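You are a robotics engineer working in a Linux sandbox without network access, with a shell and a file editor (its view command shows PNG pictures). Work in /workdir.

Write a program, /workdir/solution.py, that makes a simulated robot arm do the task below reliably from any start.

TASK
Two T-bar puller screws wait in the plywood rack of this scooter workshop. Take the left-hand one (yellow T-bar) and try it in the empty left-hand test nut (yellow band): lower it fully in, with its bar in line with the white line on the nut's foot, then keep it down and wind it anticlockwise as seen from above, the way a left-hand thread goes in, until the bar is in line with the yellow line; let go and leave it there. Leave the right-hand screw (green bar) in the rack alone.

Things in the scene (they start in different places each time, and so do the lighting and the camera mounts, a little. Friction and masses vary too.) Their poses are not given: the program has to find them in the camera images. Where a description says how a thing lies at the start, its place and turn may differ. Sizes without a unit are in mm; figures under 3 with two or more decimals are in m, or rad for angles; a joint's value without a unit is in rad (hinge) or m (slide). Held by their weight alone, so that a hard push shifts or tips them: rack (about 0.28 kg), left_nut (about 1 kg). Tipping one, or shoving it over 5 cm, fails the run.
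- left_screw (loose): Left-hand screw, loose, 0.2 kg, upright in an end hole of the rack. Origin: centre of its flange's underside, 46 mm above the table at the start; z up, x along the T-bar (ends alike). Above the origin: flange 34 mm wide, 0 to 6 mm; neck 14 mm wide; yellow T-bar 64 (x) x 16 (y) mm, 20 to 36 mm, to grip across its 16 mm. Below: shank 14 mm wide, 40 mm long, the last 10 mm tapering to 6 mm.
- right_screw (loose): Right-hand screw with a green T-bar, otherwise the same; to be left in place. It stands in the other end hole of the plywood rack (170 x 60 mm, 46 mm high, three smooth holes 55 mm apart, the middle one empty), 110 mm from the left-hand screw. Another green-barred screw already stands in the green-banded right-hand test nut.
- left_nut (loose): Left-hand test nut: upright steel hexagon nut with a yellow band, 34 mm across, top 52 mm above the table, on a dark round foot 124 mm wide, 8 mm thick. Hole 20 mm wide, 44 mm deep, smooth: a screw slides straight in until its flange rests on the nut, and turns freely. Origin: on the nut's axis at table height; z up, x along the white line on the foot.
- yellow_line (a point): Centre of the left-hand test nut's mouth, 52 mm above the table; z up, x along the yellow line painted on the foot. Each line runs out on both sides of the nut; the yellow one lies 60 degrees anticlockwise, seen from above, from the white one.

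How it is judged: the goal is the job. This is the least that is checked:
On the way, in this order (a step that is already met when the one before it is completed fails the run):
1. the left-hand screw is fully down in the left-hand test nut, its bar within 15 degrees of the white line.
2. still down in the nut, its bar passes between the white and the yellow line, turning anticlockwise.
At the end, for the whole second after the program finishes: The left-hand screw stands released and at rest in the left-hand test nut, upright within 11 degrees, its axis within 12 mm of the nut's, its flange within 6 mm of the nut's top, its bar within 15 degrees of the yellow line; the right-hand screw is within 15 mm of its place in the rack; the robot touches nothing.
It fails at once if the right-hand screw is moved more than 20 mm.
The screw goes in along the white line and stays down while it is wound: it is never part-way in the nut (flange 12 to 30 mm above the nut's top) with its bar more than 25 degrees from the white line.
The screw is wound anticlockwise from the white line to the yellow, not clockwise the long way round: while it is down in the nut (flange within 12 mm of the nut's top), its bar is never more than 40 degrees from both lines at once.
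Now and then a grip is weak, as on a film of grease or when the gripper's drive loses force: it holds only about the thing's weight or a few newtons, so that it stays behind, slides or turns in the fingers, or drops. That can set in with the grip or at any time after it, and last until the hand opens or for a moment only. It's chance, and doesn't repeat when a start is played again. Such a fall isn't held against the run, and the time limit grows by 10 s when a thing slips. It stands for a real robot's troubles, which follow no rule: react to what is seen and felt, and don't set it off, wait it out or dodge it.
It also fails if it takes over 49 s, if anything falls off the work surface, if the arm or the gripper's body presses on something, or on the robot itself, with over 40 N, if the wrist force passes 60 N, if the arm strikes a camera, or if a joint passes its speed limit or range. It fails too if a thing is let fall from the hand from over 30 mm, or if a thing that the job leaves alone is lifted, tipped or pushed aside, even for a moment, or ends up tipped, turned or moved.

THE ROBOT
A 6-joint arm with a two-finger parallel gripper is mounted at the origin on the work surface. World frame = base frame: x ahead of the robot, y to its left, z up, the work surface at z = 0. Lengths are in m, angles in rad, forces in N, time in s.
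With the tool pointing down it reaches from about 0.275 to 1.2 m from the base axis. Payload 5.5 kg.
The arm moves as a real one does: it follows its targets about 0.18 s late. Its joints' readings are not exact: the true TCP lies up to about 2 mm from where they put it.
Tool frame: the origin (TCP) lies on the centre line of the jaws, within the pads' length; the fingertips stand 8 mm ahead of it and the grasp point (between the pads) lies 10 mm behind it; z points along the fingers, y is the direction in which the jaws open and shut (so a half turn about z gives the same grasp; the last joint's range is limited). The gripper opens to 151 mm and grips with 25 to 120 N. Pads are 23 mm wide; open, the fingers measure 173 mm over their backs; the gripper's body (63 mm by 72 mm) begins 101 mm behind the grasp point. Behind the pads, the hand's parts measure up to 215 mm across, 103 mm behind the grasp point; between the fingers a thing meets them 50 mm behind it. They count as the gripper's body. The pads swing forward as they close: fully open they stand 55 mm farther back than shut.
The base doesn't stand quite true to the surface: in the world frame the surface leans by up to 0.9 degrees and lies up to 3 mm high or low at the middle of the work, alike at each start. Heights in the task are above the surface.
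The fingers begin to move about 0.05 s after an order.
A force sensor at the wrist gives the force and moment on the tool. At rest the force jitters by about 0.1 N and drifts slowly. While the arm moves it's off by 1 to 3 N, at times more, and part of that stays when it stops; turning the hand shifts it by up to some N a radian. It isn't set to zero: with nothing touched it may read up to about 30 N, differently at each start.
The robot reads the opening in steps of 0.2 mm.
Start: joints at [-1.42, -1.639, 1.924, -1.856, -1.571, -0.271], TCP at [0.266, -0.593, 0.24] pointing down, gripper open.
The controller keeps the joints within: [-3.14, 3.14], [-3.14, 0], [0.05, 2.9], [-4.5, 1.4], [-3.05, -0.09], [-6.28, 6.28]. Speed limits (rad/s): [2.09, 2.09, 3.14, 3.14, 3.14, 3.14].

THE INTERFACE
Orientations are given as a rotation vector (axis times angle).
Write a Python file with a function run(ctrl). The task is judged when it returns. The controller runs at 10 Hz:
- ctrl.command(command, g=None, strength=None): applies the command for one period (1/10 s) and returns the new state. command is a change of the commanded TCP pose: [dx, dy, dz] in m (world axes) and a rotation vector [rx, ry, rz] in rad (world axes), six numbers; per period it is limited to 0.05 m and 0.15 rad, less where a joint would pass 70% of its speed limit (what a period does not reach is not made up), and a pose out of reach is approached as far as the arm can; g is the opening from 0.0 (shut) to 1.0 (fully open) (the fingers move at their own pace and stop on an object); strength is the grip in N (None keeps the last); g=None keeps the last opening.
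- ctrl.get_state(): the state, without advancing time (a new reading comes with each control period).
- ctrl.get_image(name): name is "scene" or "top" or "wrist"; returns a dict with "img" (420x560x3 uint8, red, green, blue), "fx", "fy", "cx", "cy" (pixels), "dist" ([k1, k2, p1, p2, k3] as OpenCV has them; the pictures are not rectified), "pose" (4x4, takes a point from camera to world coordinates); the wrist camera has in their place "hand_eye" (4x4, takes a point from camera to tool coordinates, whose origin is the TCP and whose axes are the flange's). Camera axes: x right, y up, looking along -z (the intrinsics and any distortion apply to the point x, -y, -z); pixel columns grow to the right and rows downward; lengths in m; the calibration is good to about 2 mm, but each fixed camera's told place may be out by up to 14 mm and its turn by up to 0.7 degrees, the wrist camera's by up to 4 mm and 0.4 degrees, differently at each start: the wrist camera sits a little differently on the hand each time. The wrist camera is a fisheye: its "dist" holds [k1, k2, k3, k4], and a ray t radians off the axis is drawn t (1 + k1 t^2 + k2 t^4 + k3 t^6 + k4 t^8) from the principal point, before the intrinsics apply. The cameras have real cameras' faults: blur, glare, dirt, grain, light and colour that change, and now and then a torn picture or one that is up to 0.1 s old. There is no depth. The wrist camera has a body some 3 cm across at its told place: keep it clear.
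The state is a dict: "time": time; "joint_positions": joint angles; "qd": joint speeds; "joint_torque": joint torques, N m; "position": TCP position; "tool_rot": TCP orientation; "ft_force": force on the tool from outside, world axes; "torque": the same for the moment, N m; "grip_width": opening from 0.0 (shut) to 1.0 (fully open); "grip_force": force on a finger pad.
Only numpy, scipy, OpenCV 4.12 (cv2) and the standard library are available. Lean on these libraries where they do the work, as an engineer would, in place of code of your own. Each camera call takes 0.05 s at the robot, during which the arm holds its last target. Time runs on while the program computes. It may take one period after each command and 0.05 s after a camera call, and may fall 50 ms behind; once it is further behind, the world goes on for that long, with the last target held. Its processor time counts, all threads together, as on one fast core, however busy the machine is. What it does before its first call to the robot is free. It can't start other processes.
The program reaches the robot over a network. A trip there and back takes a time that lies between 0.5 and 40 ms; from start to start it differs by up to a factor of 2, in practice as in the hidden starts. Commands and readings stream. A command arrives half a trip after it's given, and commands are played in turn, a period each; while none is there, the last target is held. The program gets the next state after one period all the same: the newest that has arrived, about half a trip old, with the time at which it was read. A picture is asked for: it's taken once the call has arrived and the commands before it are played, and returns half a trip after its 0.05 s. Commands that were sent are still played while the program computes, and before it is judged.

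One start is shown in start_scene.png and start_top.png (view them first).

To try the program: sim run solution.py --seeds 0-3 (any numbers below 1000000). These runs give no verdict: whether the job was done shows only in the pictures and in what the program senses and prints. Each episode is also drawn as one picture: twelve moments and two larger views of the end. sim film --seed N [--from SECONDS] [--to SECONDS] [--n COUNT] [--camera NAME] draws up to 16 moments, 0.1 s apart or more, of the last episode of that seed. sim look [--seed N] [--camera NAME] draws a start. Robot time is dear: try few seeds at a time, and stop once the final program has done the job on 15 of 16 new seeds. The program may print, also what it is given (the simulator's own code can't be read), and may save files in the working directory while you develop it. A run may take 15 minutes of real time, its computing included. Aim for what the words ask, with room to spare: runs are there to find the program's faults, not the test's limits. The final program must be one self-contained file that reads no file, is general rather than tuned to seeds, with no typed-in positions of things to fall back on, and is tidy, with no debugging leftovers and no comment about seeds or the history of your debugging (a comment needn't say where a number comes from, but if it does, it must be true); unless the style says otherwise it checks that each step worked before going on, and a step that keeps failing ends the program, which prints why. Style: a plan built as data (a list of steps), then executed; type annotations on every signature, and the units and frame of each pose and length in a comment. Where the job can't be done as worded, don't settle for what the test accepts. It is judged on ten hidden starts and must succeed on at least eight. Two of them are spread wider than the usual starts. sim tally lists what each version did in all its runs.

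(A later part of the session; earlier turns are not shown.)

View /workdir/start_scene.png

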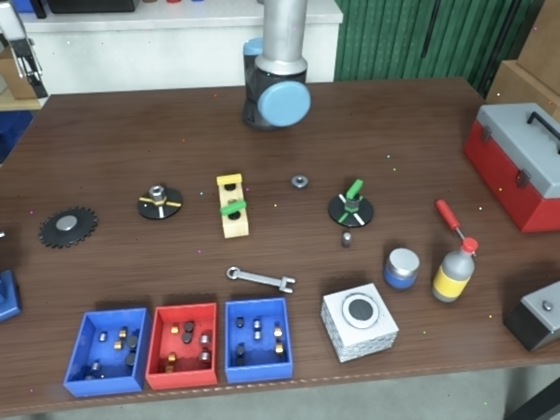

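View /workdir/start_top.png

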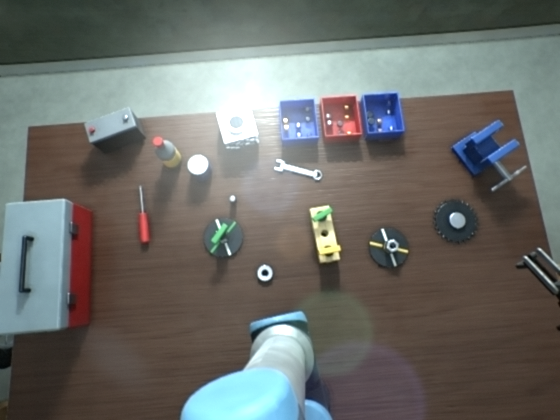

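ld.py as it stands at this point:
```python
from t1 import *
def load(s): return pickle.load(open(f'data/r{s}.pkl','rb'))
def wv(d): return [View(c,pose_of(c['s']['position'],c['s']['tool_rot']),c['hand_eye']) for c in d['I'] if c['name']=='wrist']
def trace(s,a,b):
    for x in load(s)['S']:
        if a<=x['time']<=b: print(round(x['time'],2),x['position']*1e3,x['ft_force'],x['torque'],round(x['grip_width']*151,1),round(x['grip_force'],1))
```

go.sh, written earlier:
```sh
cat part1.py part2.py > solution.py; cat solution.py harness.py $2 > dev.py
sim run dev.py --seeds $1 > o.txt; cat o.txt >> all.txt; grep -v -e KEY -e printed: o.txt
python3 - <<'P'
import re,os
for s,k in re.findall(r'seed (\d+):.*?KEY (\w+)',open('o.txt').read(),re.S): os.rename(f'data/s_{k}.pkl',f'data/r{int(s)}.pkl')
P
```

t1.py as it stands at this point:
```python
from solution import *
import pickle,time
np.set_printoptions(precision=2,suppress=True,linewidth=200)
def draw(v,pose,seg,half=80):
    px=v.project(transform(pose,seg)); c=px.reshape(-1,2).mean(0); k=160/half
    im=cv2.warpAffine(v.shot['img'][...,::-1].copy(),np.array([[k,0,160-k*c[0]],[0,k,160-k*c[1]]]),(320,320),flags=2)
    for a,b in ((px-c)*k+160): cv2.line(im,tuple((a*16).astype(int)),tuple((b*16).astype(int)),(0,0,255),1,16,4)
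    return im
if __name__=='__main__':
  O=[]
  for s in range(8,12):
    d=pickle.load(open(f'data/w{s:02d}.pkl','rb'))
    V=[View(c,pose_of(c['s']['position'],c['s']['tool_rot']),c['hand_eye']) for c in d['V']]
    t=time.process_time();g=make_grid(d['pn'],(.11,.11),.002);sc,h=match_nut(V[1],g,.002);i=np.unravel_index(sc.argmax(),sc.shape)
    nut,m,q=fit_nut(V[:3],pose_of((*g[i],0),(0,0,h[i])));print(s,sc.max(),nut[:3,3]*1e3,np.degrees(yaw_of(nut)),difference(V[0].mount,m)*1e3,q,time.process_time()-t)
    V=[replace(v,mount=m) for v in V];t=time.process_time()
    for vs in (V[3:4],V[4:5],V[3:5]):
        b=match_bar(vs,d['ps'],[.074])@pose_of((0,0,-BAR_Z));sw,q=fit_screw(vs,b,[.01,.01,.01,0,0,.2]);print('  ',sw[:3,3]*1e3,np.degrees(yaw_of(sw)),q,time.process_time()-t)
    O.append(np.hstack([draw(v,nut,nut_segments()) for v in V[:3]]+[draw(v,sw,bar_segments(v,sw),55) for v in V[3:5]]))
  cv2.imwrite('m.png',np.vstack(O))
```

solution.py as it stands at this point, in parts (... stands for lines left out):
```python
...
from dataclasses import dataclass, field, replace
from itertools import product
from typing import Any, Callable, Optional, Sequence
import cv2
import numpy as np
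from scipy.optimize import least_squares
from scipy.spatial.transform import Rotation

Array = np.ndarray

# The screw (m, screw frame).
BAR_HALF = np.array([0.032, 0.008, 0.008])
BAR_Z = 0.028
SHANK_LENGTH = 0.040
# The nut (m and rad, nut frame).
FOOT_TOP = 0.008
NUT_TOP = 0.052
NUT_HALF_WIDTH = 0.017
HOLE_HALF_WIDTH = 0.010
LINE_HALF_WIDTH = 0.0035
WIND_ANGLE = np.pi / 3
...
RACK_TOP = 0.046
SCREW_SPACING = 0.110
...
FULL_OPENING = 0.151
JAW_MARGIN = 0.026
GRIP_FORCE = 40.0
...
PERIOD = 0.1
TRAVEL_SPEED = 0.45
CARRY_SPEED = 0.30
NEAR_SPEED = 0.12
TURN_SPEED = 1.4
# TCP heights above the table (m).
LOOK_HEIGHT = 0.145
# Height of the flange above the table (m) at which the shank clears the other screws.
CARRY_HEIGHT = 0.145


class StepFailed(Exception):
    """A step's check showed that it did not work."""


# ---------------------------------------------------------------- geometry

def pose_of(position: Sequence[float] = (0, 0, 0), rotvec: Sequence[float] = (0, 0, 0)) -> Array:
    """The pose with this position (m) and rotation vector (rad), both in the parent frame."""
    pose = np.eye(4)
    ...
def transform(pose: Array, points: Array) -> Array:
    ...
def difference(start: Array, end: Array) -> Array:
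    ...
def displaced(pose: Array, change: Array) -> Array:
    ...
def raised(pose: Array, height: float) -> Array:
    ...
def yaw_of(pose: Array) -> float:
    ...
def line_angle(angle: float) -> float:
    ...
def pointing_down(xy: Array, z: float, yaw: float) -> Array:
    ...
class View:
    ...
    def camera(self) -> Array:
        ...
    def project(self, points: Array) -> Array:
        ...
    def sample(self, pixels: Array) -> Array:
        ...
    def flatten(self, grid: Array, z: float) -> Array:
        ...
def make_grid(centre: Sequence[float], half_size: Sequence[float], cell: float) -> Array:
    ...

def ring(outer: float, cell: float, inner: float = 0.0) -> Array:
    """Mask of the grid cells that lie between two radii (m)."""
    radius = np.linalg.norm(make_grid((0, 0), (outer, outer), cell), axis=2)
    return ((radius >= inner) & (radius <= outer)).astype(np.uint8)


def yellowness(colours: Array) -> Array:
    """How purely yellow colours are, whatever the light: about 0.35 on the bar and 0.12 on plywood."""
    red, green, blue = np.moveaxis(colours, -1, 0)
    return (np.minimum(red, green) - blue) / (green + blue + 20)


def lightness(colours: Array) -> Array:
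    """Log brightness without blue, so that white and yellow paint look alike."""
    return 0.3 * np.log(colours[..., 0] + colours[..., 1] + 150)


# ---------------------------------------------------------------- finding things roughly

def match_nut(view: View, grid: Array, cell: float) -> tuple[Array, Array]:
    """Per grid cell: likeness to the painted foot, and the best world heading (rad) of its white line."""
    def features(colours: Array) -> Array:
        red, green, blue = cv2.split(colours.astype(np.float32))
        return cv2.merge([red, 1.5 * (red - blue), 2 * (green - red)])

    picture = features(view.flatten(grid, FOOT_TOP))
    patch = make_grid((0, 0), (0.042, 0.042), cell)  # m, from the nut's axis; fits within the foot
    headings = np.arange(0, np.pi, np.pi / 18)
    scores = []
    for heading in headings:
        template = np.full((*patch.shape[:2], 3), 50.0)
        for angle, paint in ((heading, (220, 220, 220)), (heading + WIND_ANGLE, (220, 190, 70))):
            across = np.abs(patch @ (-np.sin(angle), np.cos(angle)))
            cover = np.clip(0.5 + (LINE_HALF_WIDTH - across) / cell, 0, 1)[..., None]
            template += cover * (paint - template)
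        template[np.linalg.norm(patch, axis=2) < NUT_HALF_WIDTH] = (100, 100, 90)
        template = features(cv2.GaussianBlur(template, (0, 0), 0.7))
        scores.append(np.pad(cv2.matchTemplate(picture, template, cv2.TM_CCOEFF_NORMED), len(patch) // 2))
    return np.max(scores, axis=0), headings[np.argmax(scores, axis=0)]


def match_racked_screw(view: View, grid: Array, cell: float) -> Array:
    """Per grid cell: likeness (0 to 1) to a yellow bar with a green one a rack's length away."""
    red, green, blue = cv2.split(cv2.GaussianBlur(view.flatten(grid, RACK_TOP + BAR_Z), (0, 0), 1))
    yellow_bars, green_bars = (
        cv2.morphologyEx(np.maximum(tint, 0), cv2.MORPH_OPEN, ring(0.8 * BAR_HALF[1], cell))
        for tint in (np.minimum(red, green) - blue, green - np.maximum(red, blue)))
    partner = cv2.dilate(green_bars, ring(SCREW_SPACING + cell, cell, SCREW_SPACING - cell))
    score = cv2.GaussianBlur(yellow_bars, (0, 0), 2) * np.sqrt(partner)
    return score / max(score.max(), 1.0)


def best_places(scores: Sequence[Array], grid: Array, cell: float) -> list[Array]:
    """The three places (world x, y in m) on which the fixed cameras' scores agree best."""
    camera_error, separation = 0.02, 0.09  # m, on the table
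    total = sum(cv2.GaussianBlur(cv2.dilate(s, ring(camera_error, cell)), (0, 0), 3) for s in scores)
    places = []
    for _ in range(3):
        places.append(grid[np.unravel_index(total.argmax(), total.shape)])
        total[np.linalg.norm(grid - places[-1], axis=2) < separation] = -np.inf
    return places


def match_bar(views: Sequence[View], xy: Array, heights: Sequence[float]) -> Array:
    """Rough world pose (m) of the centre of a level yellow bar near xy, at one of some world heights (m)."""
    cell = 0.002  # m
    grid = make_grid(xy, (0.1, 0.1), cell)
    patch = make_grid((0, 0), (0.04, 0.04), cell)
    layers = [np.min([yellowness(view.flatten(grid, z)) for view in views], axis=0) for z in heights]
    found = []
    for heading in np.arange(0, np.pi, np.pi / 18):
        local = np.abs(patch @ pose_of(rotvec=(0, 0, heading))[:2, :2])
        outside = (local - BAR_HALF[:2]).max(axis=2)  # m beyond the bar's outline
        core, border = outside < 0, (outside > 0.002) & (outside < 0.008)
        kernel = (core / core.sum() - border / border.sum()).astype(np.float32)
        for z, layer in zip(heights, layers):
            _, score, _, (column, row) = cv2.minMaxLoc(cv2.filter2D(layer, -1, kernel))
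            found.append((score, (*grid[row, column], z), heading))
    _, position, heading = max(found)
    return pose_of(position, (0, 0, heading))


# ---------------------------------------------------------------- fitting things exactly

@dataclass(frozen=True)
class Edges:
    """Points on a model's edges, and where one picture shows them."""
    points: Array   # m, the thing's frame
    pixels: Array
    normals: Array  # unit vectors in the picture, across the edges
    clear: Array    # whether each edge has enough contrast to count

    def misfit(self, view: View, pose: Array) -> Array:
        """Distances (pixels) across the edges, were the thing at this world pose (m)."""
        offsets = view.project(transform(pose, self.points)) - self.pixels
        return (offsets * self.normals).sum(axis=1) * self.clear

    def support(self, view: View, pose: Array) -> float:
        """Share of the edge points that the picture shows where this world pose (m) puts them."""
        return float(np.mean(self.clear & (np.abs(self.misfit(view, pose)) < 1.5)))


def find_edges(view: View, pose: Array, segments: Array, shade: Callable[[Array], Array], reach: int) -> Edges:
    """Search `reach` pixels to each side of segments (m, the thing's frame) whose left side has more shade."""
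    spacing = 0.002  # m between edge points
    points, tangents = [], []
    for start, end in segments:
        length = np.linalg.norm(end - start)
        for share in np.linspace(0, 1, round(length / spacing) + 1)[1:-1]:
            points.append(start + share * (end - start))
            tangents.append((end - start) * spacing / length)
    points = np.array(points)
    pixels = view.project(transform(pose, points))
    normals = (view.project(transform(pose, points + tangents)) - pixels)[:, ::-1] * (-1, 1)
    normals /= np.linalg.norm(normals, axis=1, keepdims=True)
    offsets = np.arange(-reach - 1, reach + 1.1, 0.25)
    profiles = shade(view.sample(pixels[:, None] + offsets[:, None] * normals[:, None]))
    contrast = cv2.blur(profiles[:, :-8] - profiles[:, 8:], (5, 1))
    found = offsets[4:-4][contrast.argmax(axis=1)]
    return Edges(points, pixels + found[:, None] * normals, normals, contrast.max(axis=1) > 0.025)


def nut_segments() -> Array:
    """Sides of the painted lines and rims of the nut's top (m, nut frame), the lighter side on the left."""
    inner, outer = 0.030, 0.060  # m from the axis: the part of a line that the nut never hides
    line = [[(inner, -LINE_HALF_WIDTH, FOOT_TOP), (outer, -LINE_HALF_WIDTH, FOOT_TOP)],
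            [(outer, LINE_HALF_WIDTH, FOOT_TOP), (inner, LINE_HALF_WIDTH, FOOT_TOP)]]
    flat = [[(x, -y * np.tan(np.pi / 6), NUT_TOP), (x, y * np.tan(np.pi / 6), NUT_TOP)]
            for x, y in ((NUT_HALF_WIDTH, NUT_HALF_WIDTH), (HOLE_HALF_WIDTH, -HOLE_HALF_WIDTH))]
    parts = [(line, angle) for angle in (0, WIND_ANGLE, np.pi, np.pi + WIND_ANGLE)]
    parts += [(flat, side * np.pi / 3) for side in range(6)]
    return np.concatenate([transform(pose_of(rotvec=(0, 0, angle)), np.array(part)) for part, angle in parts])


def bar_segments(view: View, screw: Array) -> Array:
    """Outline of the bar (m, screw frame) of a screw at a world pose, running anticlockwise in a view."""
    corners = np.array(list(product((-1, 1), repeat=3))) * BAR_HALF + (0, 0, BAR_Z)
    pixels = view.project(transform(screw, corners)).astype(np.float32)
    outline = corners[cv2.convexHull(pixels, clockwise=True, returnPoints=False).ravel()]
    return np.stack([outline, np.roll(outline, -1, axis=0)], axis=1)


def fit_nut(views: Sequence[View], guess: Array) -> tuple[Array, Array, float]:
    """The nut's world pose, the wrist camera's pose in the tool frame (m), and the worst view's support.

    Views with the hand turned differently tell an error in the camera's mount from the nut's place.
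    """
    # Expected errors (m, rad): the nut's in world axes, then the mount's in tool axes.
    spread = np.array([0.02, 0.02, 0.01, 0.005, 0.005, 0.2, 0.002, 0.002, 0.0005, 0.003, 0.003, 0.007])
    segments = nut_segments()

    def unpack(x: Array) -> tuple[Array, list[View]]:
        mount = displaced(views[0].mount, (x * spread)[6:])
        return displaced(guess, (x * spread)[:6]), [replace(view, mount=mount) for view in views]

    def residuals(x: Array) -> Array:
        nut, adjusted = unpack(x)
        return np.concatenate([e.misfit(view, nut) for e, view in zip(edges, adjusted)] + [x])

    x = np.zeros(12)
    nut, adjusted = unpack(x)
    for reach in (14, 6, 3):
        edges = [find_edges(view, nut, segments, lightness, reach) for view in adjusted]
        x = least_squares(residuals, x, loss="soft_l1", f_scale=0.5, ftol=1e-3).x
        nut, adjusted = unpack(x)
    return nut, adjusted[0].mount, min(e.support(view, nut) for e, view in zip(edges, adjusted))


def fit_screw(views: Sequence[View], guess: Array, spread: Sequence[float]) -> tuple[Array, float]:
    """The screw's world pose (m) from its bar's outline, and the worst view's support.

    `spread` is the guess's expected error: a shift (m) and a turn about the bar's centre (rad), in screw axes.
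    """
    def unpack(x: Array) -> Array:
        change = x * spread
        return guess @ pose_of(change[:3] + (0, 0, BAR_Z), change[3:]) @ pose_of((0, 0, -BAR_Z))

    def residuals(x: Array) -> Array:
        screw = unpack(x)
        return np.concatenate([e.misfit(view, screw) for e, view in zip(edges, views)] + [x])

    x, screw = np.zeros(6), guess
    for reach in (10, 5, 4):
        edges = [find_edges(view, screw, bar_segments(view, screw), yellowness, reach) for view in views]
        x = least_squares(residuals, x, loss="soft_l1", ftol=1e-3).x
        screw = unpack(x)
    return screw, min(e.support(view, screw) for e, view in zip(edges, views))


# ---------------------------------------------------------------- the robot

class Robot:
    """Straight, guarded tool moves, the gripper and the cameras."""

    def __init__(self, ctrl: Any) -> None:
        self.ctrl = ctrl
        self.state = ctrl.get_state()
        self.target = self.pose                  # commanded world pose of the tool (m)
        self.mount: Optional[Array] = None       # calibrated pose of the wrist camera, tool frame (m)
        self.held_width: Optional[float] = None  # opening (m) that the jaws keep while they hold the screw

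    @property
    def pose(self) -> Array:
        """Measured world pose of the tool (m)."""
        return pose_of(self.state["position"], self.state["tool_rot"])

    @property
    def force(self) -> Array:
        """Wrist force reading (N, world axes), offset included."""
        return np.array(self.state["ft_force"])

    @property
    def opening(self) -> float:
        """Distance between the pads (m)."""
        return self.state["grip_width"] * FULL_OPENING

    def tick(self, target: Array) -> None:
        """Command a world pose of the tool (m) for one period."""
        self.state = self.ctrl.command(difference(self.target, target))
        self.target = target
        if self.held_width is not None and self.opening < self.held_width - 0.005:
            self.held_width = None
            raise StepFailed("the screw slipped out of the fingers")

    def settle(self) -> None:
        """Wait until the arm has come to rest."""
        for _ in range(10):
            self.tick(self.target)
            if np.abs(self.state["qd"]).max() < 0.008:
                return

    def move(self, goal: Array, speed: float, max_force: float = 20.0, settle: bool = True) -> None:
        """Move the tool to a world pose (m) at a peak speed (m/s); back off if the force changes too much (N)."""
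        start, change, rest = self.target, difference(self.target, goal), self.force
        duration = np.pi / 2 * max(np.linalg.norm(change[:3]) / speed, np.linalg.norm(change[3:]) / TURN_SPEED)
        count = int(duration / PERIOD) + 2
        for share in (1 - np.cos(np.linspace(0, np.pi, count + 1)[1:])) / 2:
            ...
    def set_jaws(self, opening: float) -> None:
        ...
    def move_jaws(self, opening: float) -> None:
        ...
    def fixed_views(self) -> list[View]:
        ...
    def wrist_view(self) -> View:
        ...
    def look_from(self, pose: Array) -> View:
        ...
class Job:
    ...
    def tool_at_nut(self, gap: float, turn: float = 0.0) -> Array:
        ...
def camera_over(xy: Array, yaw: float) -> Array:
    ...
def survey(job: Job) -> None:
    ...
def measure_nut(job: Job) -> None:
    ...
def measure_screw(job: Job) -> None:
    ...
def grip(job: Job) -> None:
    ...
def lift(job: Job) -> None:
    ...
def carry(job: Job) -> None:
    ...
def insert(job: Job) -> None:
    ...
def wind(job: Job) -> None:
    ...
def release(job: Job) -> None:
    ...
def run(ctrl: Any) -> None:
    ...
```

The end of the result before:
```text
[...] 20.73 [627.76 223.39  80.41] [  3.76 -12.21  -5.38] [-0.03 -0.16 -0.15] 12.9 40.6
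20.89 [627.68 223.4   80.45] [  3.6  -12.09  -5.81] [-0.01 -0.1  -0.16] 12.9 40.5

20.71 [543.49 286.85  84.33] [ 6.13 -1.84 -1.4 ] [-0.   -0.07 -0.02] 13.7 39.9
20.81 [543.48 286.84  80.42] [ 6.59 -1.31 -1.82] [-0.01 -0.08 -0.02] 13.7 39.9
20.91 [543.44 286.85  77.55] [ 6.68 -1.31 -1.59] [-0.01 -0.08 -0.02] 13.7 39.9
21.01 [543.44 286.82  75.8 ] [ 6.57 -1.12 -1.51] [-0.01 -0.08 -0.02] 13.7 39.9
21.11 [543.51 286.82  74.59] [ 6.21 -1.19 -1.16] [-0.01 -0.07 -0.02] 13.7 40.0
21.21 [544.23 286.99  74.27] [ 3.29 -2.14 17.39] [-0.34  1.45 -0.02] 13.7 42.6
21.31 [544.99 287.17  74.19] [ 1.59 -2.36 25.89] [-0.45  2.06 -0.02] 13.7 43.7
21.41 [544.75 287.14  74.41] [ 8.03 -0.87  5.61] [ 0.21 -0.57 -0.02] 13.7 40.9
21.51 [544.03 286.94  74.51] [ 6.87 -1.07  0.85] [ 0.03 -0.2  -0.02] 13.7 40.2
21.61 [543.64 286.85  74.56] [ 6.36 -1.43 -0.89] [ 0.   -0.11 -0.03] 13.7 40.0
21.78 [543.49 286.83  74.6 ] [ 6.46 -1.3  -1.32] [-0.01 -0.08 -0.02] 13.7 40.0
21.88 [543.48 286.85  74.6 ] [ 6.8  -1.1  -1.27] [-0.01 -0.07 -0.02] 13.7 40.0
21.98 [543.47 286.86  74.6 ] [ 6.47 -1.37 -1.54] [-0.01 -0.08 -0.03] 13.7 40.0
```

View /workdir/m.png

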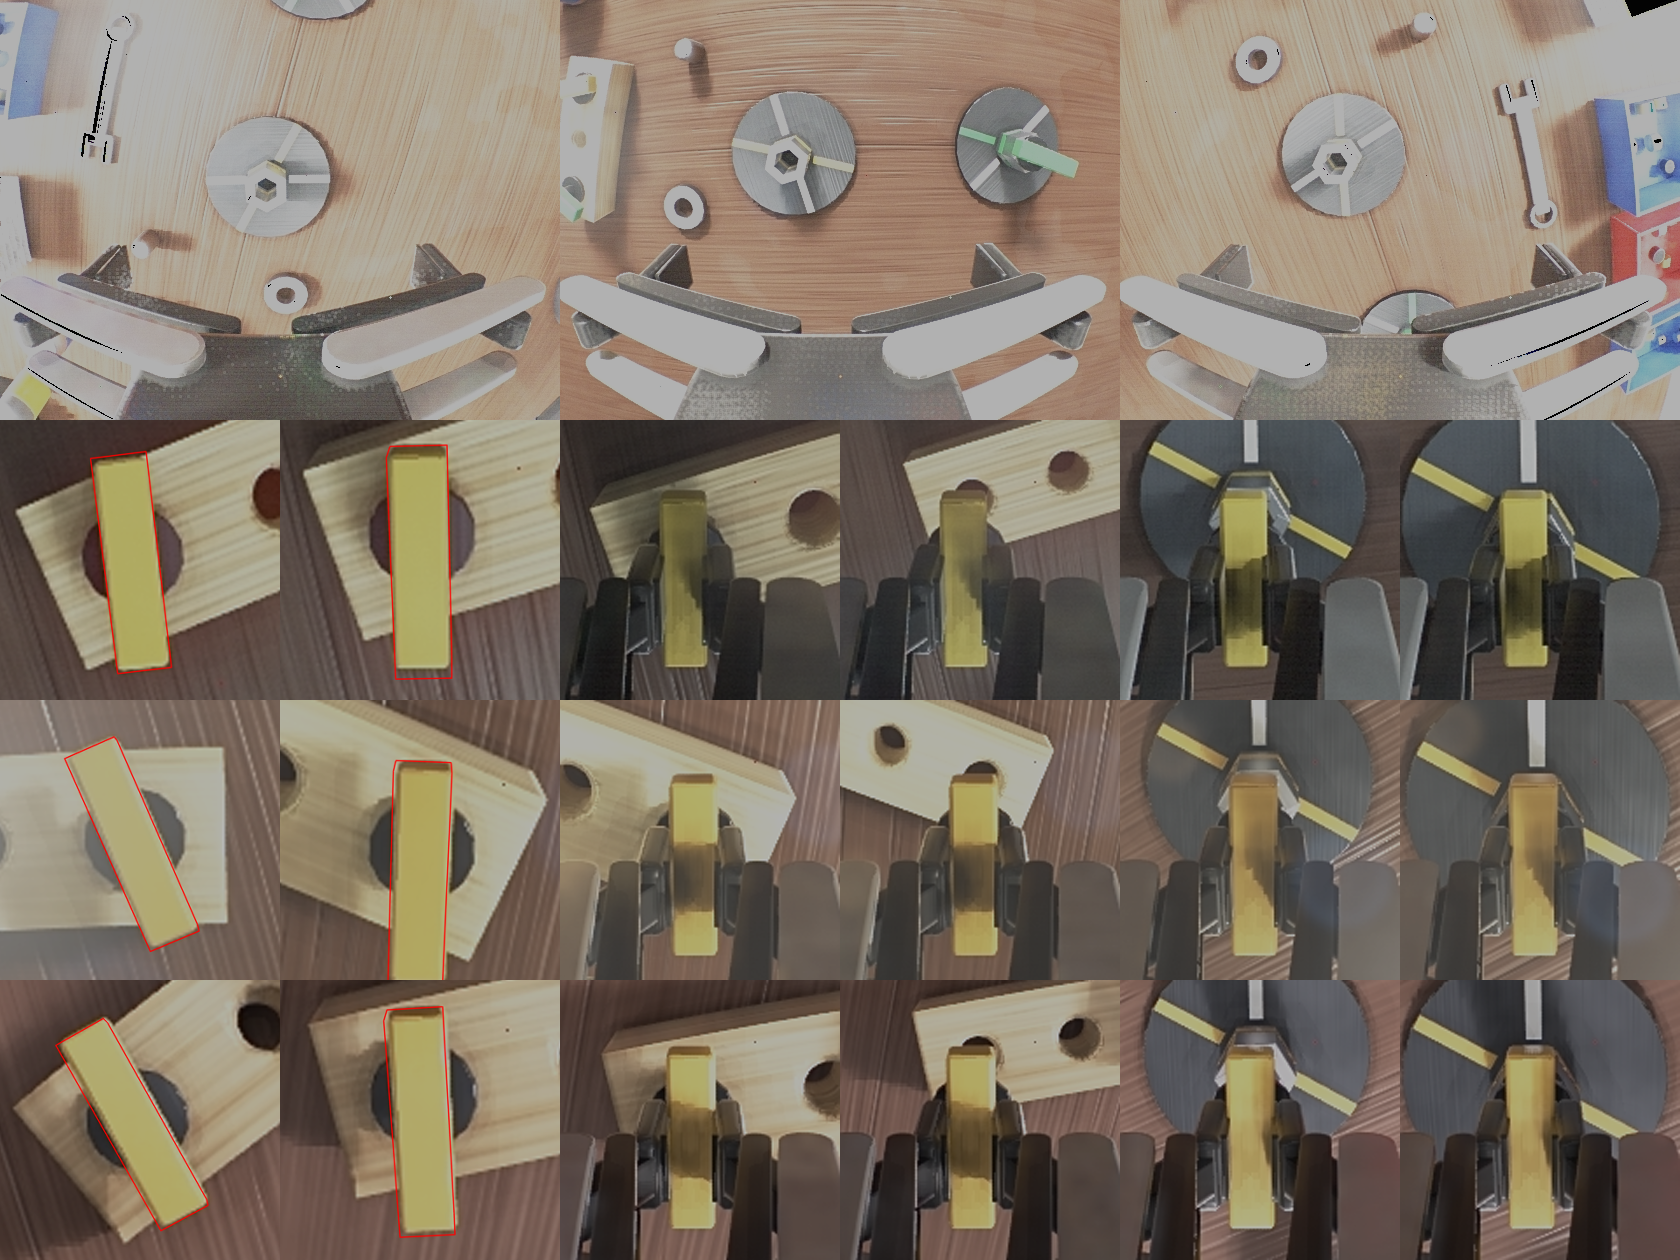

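```bash
cd /workdir; cat > x.py <<'E'
def _run(ctrl):
    job=Job(Robot(ctrl)); survey(job); r=job.robot; p=job.screw_places[0]
    for P in (camera_over(p,0),camera_over(p,1.3),pointing_down(p,.115,1.3)):
        r.look_from(P)
        for k in range(3): r.tick(r.target); r.tick(r.target); r.wrist_view()
E
cp data/r0.pkl data/r900.pkl; bash go.sh 0 x.py; cp data/r0.pkl data/r901.pkl; python3 - <<'E'
from ld import *
I=[pickle.load(open(f'data/start{s:02d}.pkl','rb'))['wrist']['img'] for s in range(20)]
I=[cv2.resize(i,(168,126),interpolation=3) for i in I]
V=[v.shot['img'] for v in wv(load(0))];print([int(v.mean()) for v in V],[int(v.shot['img'].mean()) for v in wv(load(900))])
V=[v[:330,70:490] for v in V]
cv2.imwrite('m.png',np.vstack([np.hstack(I[:10]),np.hstack(I[10:])]+[np.hstack(V[k:k+4]) for k in(0,4,8)])[...,::-1])
E
```

View /workdir/m.png

```text
seed 0: ran (11.07 s, 0.49 s of it while the program computed)
  peaks (forces smoothed over 0.04 s; joint_speed as a share of its limit): {'wrist_N': 1.97, 'joint_speed': 0.46}
seed 0 drawn, picture: /workdir/pics/film_30_0.png
1 run
[130, 142, 136, 140, 115, 111, 115, 115, 122, 121, 121, 123] [151, 137, 151, 145]
```

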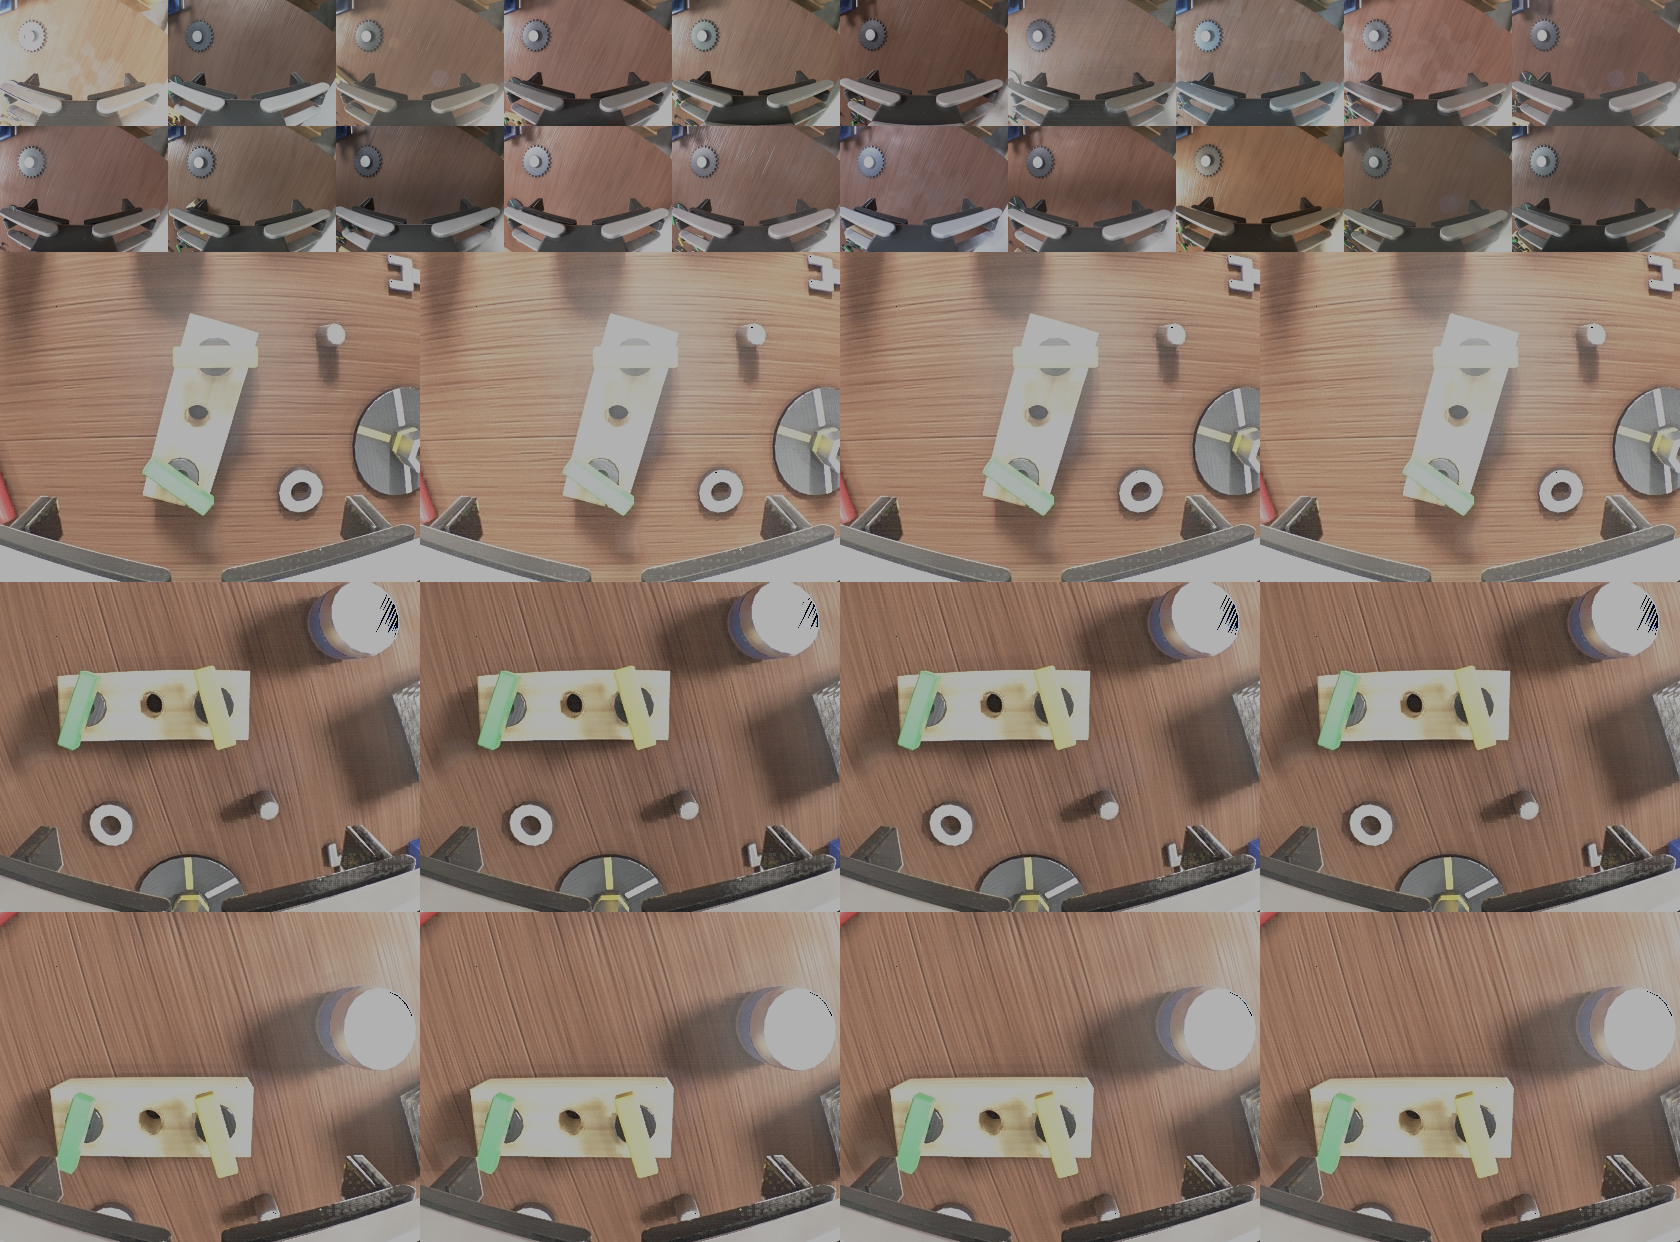

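```bash
cd /workdir; python3 - <<'E'
s=open('part1.py').read()
a=s.index('def yellowness'); s=s[:a]+'''def yellowness(colours: Array) -> Array:
    """How purely yellow colours are: about 0.35 on the bar and 0.12 on plywood in ordinary light."""
    red, green, blue = np.moveaxis(colours, -1, 0)
    return (np.minimum(red, green) - blue) / (green + blue + 20)


def lightness(colours: Array) -> Array:
    """Log brightness without blue, so that white and yellow paint look alike."""
    return 0.3 * np.log(colours[..., 0] + colours[..., 1] + 150)


def bright_yellow(colours: Array) -> Array:
    """A shade that sets the bar off from plywood by its colour and from dark things by its brightness."""
    return yellowness(colours) + lightness(colours)


# ---------------------------------------------------------------- rough places from the fixed cameras

def score_nut(view: View, grid: Array, cell: float) -> Array:
    """Per grid cell (world, m): likeness to a dark foot with a white and a yellow line."""
    def features(colours: Array) -> Array:
        red, green, blue = cv2.split(colours.astype(np.float32))
        return cv2.merge([red, 1.5 * (red - blue), 2 * (green - red)])

    picture = features(view.flatten(grid, FOOT_TOP))
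    patch = make_grid((0, 0), (0.042, 0.042), cell)  # m from the nut's axis; fits within the foot
    scores = []
    for heading in HEADINGS:
        template = np.full((*patch.shape[:2], 3), 50.0)
        for angle, paint in ((heading, (220, 220, 220)), (heading + WIND_ANGLE, (220, 190, 70))):
            across = np.abs(patch @ (-np.sin(angle), np.cos(angle)))
            cover = np.clip(0.5 + (LINE_HALF_WIDTH - across) / cell, 0, 1)[..., None]
            template += cover * (paint - template)
        template[np.linalg.norm(patch, axis=2) < NUT_HALF_WIDTH] = (100, 100, 90)
        template = features(cv2.GaussianBlur(template, (0, 0), 0.7))
        scores.append(cv2.matchTemplate(picture, template, cv2.TM_CCOEFF_NORMED))
    return np.pad(np.max(scores, axis=0), len(patch) // 2)


def score_screw(view: View, grid: Array, cell: float) -> Array:
    """Per grid cell (world, m): likeness (0 to 1) to a yellow bar with a green one beside it in the rack."""
    red, green, blue = cv2.split(cv2.GaussianBlur(view.flatten(grid, RACK_TOP + BAR_Z), (0, 0), 1))
    yellow_bars, green_bars = (
        cv2.morphologyEx(np.maximum(tint, 0), cv2.MORPH_OPEN, ring(0.8 * BAR_HALF[1], cell))
        for tint in (np.minimum(red, green) - blue, green - np.maximum(red, blue)))
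    partner = cv2.dilate(green_bars, ring(SCREW_SPACING + cell, cell, SCREW_SPACING - cell))
    score = cv2.GaussianBlur(yellow_bars, (0, 0), 2) * np.sqrt(partner)
    return score / max(score.max(), 1.0)


def best_places(scores: Sequence[Array], grid: Array, cell: float) -> list[Array]:
    """The two places (world x, y in m) on which the fixed cameras' scores agree best."""
    camera_error, separation = 0.02, 0.09  # m, along the table
    total = sum(cv2.GaussianBlur(cv2.dilate(s, ring(camera_error, cell)), (0, 0), 3) for s in scores)
    places = []
    for _ in range(2):
        places.append(grid[np.unravel_index(total.argmax(), total.shape)])
        total[np.linalg.norm(grid - places[-1], axis=2) < separation] = -np.inf
    return places


# ---------------------------------------------------------------- exact poses from the wrist camera

@dataclass(frozen=True)
class Outline:
    """Straight edges of a thing. Seen from the camera, each has more of the shade on its left."""
    segments: Array  # start and end of each edge (m, the thing's frame)
    shade: Callable[[Array], Array]


@dataclass(frozen=True)
class Edges:
    """Points on an outline, and where one picture shows them."""
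    points: Array   # m, the thing's frame
    pixels: Array
    normals: Array  # unit vectors in the picture, across the edges
    clear: Array    # whether each edge has enough contrast to count

    def misfit(self, view: View, pose: Array, bleed: float = 0.0) -> Array:
        """Distances (pixels) across the edges, were the thing at this world pose (m) and `bleed` pixels fatter."""
        offsets = view.project(transform(pose, self.points)) - self.pixels
        return ((offsets * self.normals).sum(axis=1) + bleed) * self.clear

    def support(self, view: View, pose: Array, bleed: float = 0.0) -> float:
        """Share of the points that the picture shows where this world pose (m) puts them."""
        return float(np.mean(self.clear & (np.abs(self.misfit(view, pose, bleed)) < 1.5)))


def turned_copies(segments: Sequence, angles: Sequence[float]) -> Array:
    """Segments (m) repeated at several angles (rad) about the z axis of their frame."""
    return np.concatenate([transform(pose_of(rotvec=(0, 0, angle)), np.array(segments)) for angle in angles])


def painted_lines() -> Outline:
    """The sides of the white and the yellow line (m, nut frame)."""
    inner, outer = 0.030, 0.060  # m from the axis: the stretch that the nut does not hide
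    sides = [[(inner, -LINE_HALF_WIDTH, FOOT_TOP), (outer, -LINE_HALF_WIDTH, FOOT_TOP)],
             [(outer, LINE_HALF_WIDTH, FOOT_TOP), (inner, LINE_HALF_WIDTH, FOOT_TOP)]]
    return Outline(turned_copies(sides, (0, WIND_ANGLE, np.pi, np.pi + WIND_ANGLE)), lightness)


def nut_rims() -> Outline:
    """The outer and the inner hexagon of the nut's top (m, nut frame)."""
    flats = [[(x, -y * np.tan(np.pi / 6), NUT_TOP), (x, y * np.tan(np.pi / 6), NUT_TOP)]
             for x, y in ((NUT_HALF_WIDTH, NUT_HALF_WIDTH), (HOLE_HALF_WIDTH, -HOLE_HALF_WIDTH))]
    return Outline(turned_copies(flats, np.arange(6) * np.pi / 3), lightness)


def flange_rim() -> Outline:
    """The arcs of the dark flange that show on both sides of the bar (m, screw frame)."""
    chord = [[(FLANGE_RADIUS, 0.003, FLANGE_Z), (FLANGE_RADIUS, -0.003, FLANGE_Z)]]
    return Outline(turned_copies(chord, np.radians([60, 80, 100, 120, 240, 260, 280, 300])), lightness)


def bar_from_above() -> Outline:
    """The bar's rectangle at half its height (m, screw frame)."""
    x, y, _ = BAR_HALF
    sides = [[(x, -y, BAR_Z), (x, y, BAR_Z)], [(x, y, BAR_Z), (-x, y, BAR_Z)]]
    return Outline(turned_copies(sides, (0, np.pi)), bright_yellow)


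def bar_silhouette(view: View, screw: Array) -> Outline:
    """The outline (m, screw frame) that the bar of a screw at a world pose (m) has in a view."""
    half = BAR_HALF - (0, 0, 0.0015)  # m; allows for the bar's rounded edges
    corners = np.array(list(product((-1, 1), repeat=3))) * half + (0, 0, BAR_Z)
    pixels = view.project(transform(screw, corners)).astype(np.float32)
    hull = corners[cv2.convexHull(pixels, clockwise=True, returnPoints=False).ravel()]
    return Outline(np.stack([hull, np.roll(hull, -1, axis=0)], axis=1), bright_yellow)


def search(views: Sequence[View], outlines: Sequence[Outline], near: Sequence[float],
           radius: float) -> tuple[float, Array]:
    """Score and world pose (m) of the best match of level outlines within a radius (m) of a world point.

    Edges count by their direction more than by their contrast, which glare may take away.
    """
    cell = 0.002  # m
    size = max(np.linalg.norm(outline.segments[..., :2], axis=2).max() for outline in outlines) + 2 * cell
    margin = round(size / cell)
    grid = make_grid(near[:2], (radius + size, radius + size), cell)
    scores = np.zeros((len(HEADINGS), len(grid) - 2 * margin, len(grid) - 2 * margin))
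    for outline in outlines:
        slopes = np.zeros(grid.shape, np.float32)
        for view in views:
            shade = cv2.GaussianBlur(outline.shade(view.flatten(grid, near[2] + outline.segments[0, 0, 2])), (0, 0), 1)
            slope = np.dstack(np.gradient(shade)[::-1])
            slopes += slope / (np.linalg.norm(slope, axis=2, keepdims=True) + 0.01) / len(views)
        for score, heading in zip(scores, HEADINGS):
            template = np.zeros((2 * margin + 1, 2 * margin + 1, 2), np.float32)
            for start, end in turned_copies(outline.segments, [heading])[..., :2] / cell + margin:
                dx, dy = (end - start) / np.linalg.norm(end - start)
                cv2.line(template, np.rint(start).astype(int), np.rint(end).astype(int),
                         np.array([-dy, dx]) / max(abs(dx), abs(dy)))
            score += cv2.matchTemplate(slopes, template, cv2.TM_CCORR)
    turn, row, column = np.unravel_index(scores.argmax(), scores.shape)
    return float(scores.max()), pose_of((*grid[row + margin, column + margin], near[2]), (0, 0, HEADINGS[turn]))


def find_edges(view: View, pose: Array, outline: Outline, reach: int) -> Edges:
    """Search `reach` pixels to each side of the outline of a thing at a world pose (m)."""
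    points, ahead = [], []
    for (start, end), (first, last) in zip(outline.segments, view.project(transform(pose, outline.segments))):
        # Short edges are sampled more densely, so that the bar's ends count beside its sides.
        for share in np.linspace(0.1, 0.9, int(2 * np.sqrt(np.linalg.norm(last - first)))):
            points.append(start + share * (end - start))
            ahead.append(start + (share + 0.05) * (end - start))
    pixels = view.project(transform(pose, np.array(points)))
    normals = (view.project(transform(pose, np.array(ahead))) - pixels)[:, ::-1] * (-1, 1)
    normals /= np.linalg.norm(normals, axis=1, keepdims=True)
    offsets = np.arange(-reach - 1, reach + 1.1, 0.25)  # pixels
    profiles = outline.shade(view.sample(pixels[:, None] + offsets[:, None] * normals[:, None]))
    contrast = cv2.blur(profiles[:, :-8] - profiles[:, 8:], (5, 1))
    found = offsets[4:-4][contrast.argmax(axis=1)]
    return Edges(np.array(points), pixels + found[:, None] * normals, normals, contrast.max(axis=1) > 0.01)


def fit_nut(views: Sequence[View], guess: Array) -> tuple[Array, Array, float]:
    """The nut's world pose (m), the wrist camera's pose in the tool frame (m), and the views' support.

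    Views with the hand turned differently tell an error in the camera's mount from the nut's place.
    """
    # Expected shifts (m) and turns (rad): the nut's in world axes, then the mount's in tool axes.
    spread = np.array([0.02, 0.02, 0.01, 0.005, 0.005, 0.2, 0.002, 0.002, 0.0005, 0.003, 0.003, 0.007])
    outline = Outline(np.concatenate([painted_lines().segments, nut_rims().segments]), lightness)

    def unpack(x: Array) -> tuple[Array, list[View]]:
        mount = displaced(views[0].mount, (x * spread)[6:])
        return displaced(guess, (x * spread)[:6]), [replace(view, mount=mount) for view in views]

    def residuals(x: Array) -> Array:
        nut, adjusted = unpack(x)
        return np.concatenate([e.misfit(view, nut) for e, view in zip(edges, adjusted)] + [x])

    x = np.zeros(12)
    nut, adjusted = unpack(x)
    for reach in (12, 6, 4):
        edges = [find_edges(view, nut, outline, reach) for view in adjusted]
        x = least_squares(residuals, x, loss="soft_l1", f_scale=0.5, ftol=1e-4).x
        nut, adjusted = unpack(x)
    return nut, adjusted[0].mount, float(np.mean([e.support(view, nut) for e, view in zip(edges, adjusted)]))


def fit_screw(views: Sequence[View], guess: Array, spread: Sequence[float],
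              with_flange: bool = False) -> tuple[Array, float]:
    """The screw's world pose (m) from its outline, and the views' support for the bar.

    `spread` is the guess's expected error in screw axes: a shift (m) and a turn about the bar's centre (rad).
    """
    def unpack(x: Array) -> tuple[Array, float]:
        change = x[:6] * spread
        return guess @ pose_of(change[:3] + (0, 0, BAR_Z), change[3:]) @ pose_of((0, 0, -BAR_Z)), x[6]

    def residuals(x: Array) -> Array:
        screw, bleed = unpack(x)
        misfits = np.concatenate([e.misfit(view, screw, bleed) for e, view in zip(bars, views)]
                                 + [e.misfit(view, screw) for e, view in zip(flanges, views)])
        return np.r_[misfits / (1 + misfits ** 2) ** 0.25, 1.5 * x]  # far-off edges count for less

    x, screw, bleed = np.zeros(7), guess, 0.0
    for reach in (14, 7, 4):
        bars = [find_edges(view, screw, bar_silhouette(view, screw), reach) for view in views]
        flanges = [find_edges(view, screw, flange_rim(), min(reach, 6)) for view in views if with_flange]
        x = least_squares(residuals, x, ftol=1e-4).x
        screw, bleed = unpack(x)
    return screw, float(np.mean([e.support(view, screw, bleed) for e, view in zip(bars, views)]))
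'''
s=s.replace("SHANK_LENGTH = 0.040\n","FLANGE_RADIUS = 0.017\nFLANGE_Z = 0.003\nSHANK_LENGTH = 0.040\n").replace("\n\nclass StepFailed","# World headings (rad) tried when searching for a thing whose ends are alike.\nHEADINGS = np.arange(24) * np.pi / 24\n\n\nclass StepFailed")
open('part1.py','w').write(s)
E
cp part1.py solution.py; cat > t2.py <<'E'
from ld import *
cv2.setNumThreads(1)
sets=[]
for s in range(8,12):
    d=pickle.load(open(f'data/w{s:02d}.pkl','rb'));V=[View(c,pose_of(c['s']['position'],c['s']['tool_rot']),c['hand_eye']) for c in d['V']];sets.append((s,V[:3],V[3:5],[]))
for s in(1,2,3):V=wv(load(s));sets.append((s,V[:3],V[3:5],V[6:10]))
V=wv(load(901));sets.append((0,wv(load(900))[:3],[V[1],V[8]],[]))
O=[]
for s,N,S,H in sets:
    t=time.process_time();r=[search([v],[painted_lines(),nut_rims()],(*N[0].carrier[:2,3],0),.05) for v in N]
    nut,m,q=fit_nut(N,max(r,key=lambda a:a[0])[1]);print(s,[(int(a),(b[:2,3]*1e3).round(),int(np.degrees(yaw_of(b)))) for a,b in r],nut[:3,3]*1e3,difference(N[0].mount,m)*1e3,round(q,2),round(time.process_time()-t,2))
    S=[replace(v,mount=m) for v in S]
    for vs in(S[:1],S[1:],S):
        a,g=search(vs,[bar_from_above(),flange_rim()],(*S[1].carrier[:2,3],nut[2,3]+RACK_TOP),.05);sw,q=fit_screw(vs,g,(.01,.01,.003,0,0,.2),True);print('    ',int(a),sw[:3,3]*1e3,round(np.degrees(yaw_of(sw)),1),round(q,2))
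    if H:
        H=[replace(v,mount=m) for v in H];h,q=fit_screw(H[:1],sw,(.003,.003,0,0,0,.05));h=np.linalg.inv(H[0].carrier)@h;print('  held',h[:3,3]*1e3,q)
        for v in H:
          for dz in (0,.015):
            k,q=fit_screw([v],v.carrier@h@pose_of((0,0,dz)),(0,.001,.02,0,0,0));print('  held',(np.linalg.inv(v.carrier)@k)[:3,3]*1e3,round(q,2),end='')
          print()
    O+=[draw(v,sw,np.concatenate([bar_silhouette(v,sw).segments,flange_rim().segments]),55) for v in S]
cv2.imwrite('m.png',np.vstack([np.hstack(O[k:k+4]) for k in range(0,16,4)]))
E
OPENBLAS_NUM_THREADS=1 python3 t2.py
```

View /workdir/m.png

```text
8 [(35, array([537., 304.]), 45), (46, array([463., 384.]), 119), (37, array([529., 310.]), 0)] [456.46 395.89 -34.42] [-24.32   0.73  -0.01   0.03  74.85 -23.58] 0.24 0.26
     70 [ 642.16 -102.54   21.55] 85.5 0.54
     81 [ 645.42 -109.17   18.64] 85.8 0.79
     57 [ 644.32 -106.95   22.79] 89.2 0.37
9 [(42, array([640., 127.]), 135), (49, array([580., 127.]), 119), (38, array([624.,  57.]), 29)] [559.51 138.5  -26.32] [  1.68  -0.93  -0.01   6.21   3.34 -89.33] 0.18 0.25
     84 [623.19 155.26  29.19] 122.6 0.81
     75 [632.85 148.42  25.78] 122.8 0.98
     67 [626.04 151.86  13.87] 124.0 0.39
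10 [(43, array([475.,  17.]), 29), (44, array([435.,  87.]), 119), (41, array([467.,  11.]), 29)] [433.46  94.57 -20.  ] [  5.81  -0.61  -0.01  -0.32   0.49 -12.22] 0.2 0.24
     87 [574.42 244.55  32.72] 56.1 0.74
     77 [576.6  241.65  32.56] 56.9 0.83
     66 [575.78 244.94  42.85] 56.5 0.79
11 [(51, array([521., 434.]), 15), (51, array([561., 446.]), 15), (44, array([525., 424.]), 15)] [515.25 434.4  -23.19] [-28.91  -1.24  -0.01  -5.62 105.94 -23.32] 0.28 0.26
     82 [ 372.03 -282.26   29.68] 64.3 0.61
     72 [ 374.78 -287.01   27.96] 63.9 0.67
     57 [ 372.49 -284.61   40.43] 64.1 0.47
1 [(154, array([629., 226.]), 172), (155, array([625., 228.]), 172), (159, array([625., 222.]), 172)] [627.35 223.41  -1.88] [ 1.24  3.44 -0.   -2.98  4.51 13.68] 0.97 0.24
     85 [556.75   6.53  44.19] 80.5 0.98
     84 [556.46   4.75  41.13] 80.1 0.95
     85 [556.76   6.19  43.92] 80.2 0.89
  held [-2.83 -0.64 31.34] 0.7538461538461538
  held [-2.83 -0.62 31.75] 0.8  held [-2.83 -0.59 31.81] 0.8
  held [-2.83 -0.55 33.43] 0.65  held [-2.83 -0.54 33.32] 0.68
  held [-2.83 -0.37 35.42] 0.75  held [-2.83 -0.38 35.46] 0.75
  held [-2.83 -0.44 35.35] 0.83  held [-2.83 -0.43 35.3 ] 0.81
2 [(163, array([480., -86.]), 150), (176, array([478., -90.]), 150), (171, array([482., -94.]), 150)] [481.5  -90.09  -1.41] [ 2.19 -0.04 -0.    0.72  4.6   7.33] 0.99 0.24
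     77 [ 633.94 -301.68   43.49] 96.5 0.83
     84 [ 634.37 -303.72   40.21] 97.0 0.87
     81 [ 634.12 -301.98   44.27] 96.6 0.77
  held [-0.69 -0.28 22.37] 0.8787878787878788
  held [-0.69 -0.27 23.23] 0.86  held [-0.69 -0.27 23.2 ] 0.85
  held [-0.69 -0.09 25.04] 0.71  held [-0.69 -0.09 25.04] 0.71
  held [-0.69 -0.27 25.82] 0.83  held [-0.69 -0.29 25.77] 0.85
  held [-0.69 -0.28 26.4 ] 0.89  held [-0.69 -0.3  26.33] 0.94
3 [(173, array([545., 289.]), 157), (176, array([543., 289.]), 157), (177, array([543., 287.]), 157)] [543.45 287.02  -0.46] [-0.74  0.86 -0.   -2.75  4.89 12.34] 0.97 0.24
     83 [496.13  14.22  45.85] 102.5 0.89
     83 [496.74  12.5   42.94] 102.8 0.84
     82 [496.41  14.    46.12] 102.4 0.82
  held [-0.85  0.16 23.25] 0.8333333333333334
  held [-0.85  0.11 24.21] 0.79  held [-0.85  0.11 24.24] 0.79
  held [-0.85  0.15 25.51] 0.73  held [-0.85  0.14 25.47] 0.71
  held [-0.85  0.05 25.76] 0.73  held [-0.85  0.05 25.69] 0.73
  held [-0.85  0.08 27.24] 0.92  held [-0.85  0.09 27.22] 0.92
0 [(79, array([527.,  -7.]), 15), (125, array([525.,  -9.]), 15), (95, array([527., -15.]), 15)] [527.96 -11.05   4.6 ] [ 1.76 -0.25  0.01 -2.98  1.8  12.37] 0.81 0.24
     23 [572.66 164.58  50.56] 173.6 0.34
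     75 [614.67 197.32  44.24] 89.6 0.85
     48 [614.63 197.59  44.36] 89.6 0.6
```

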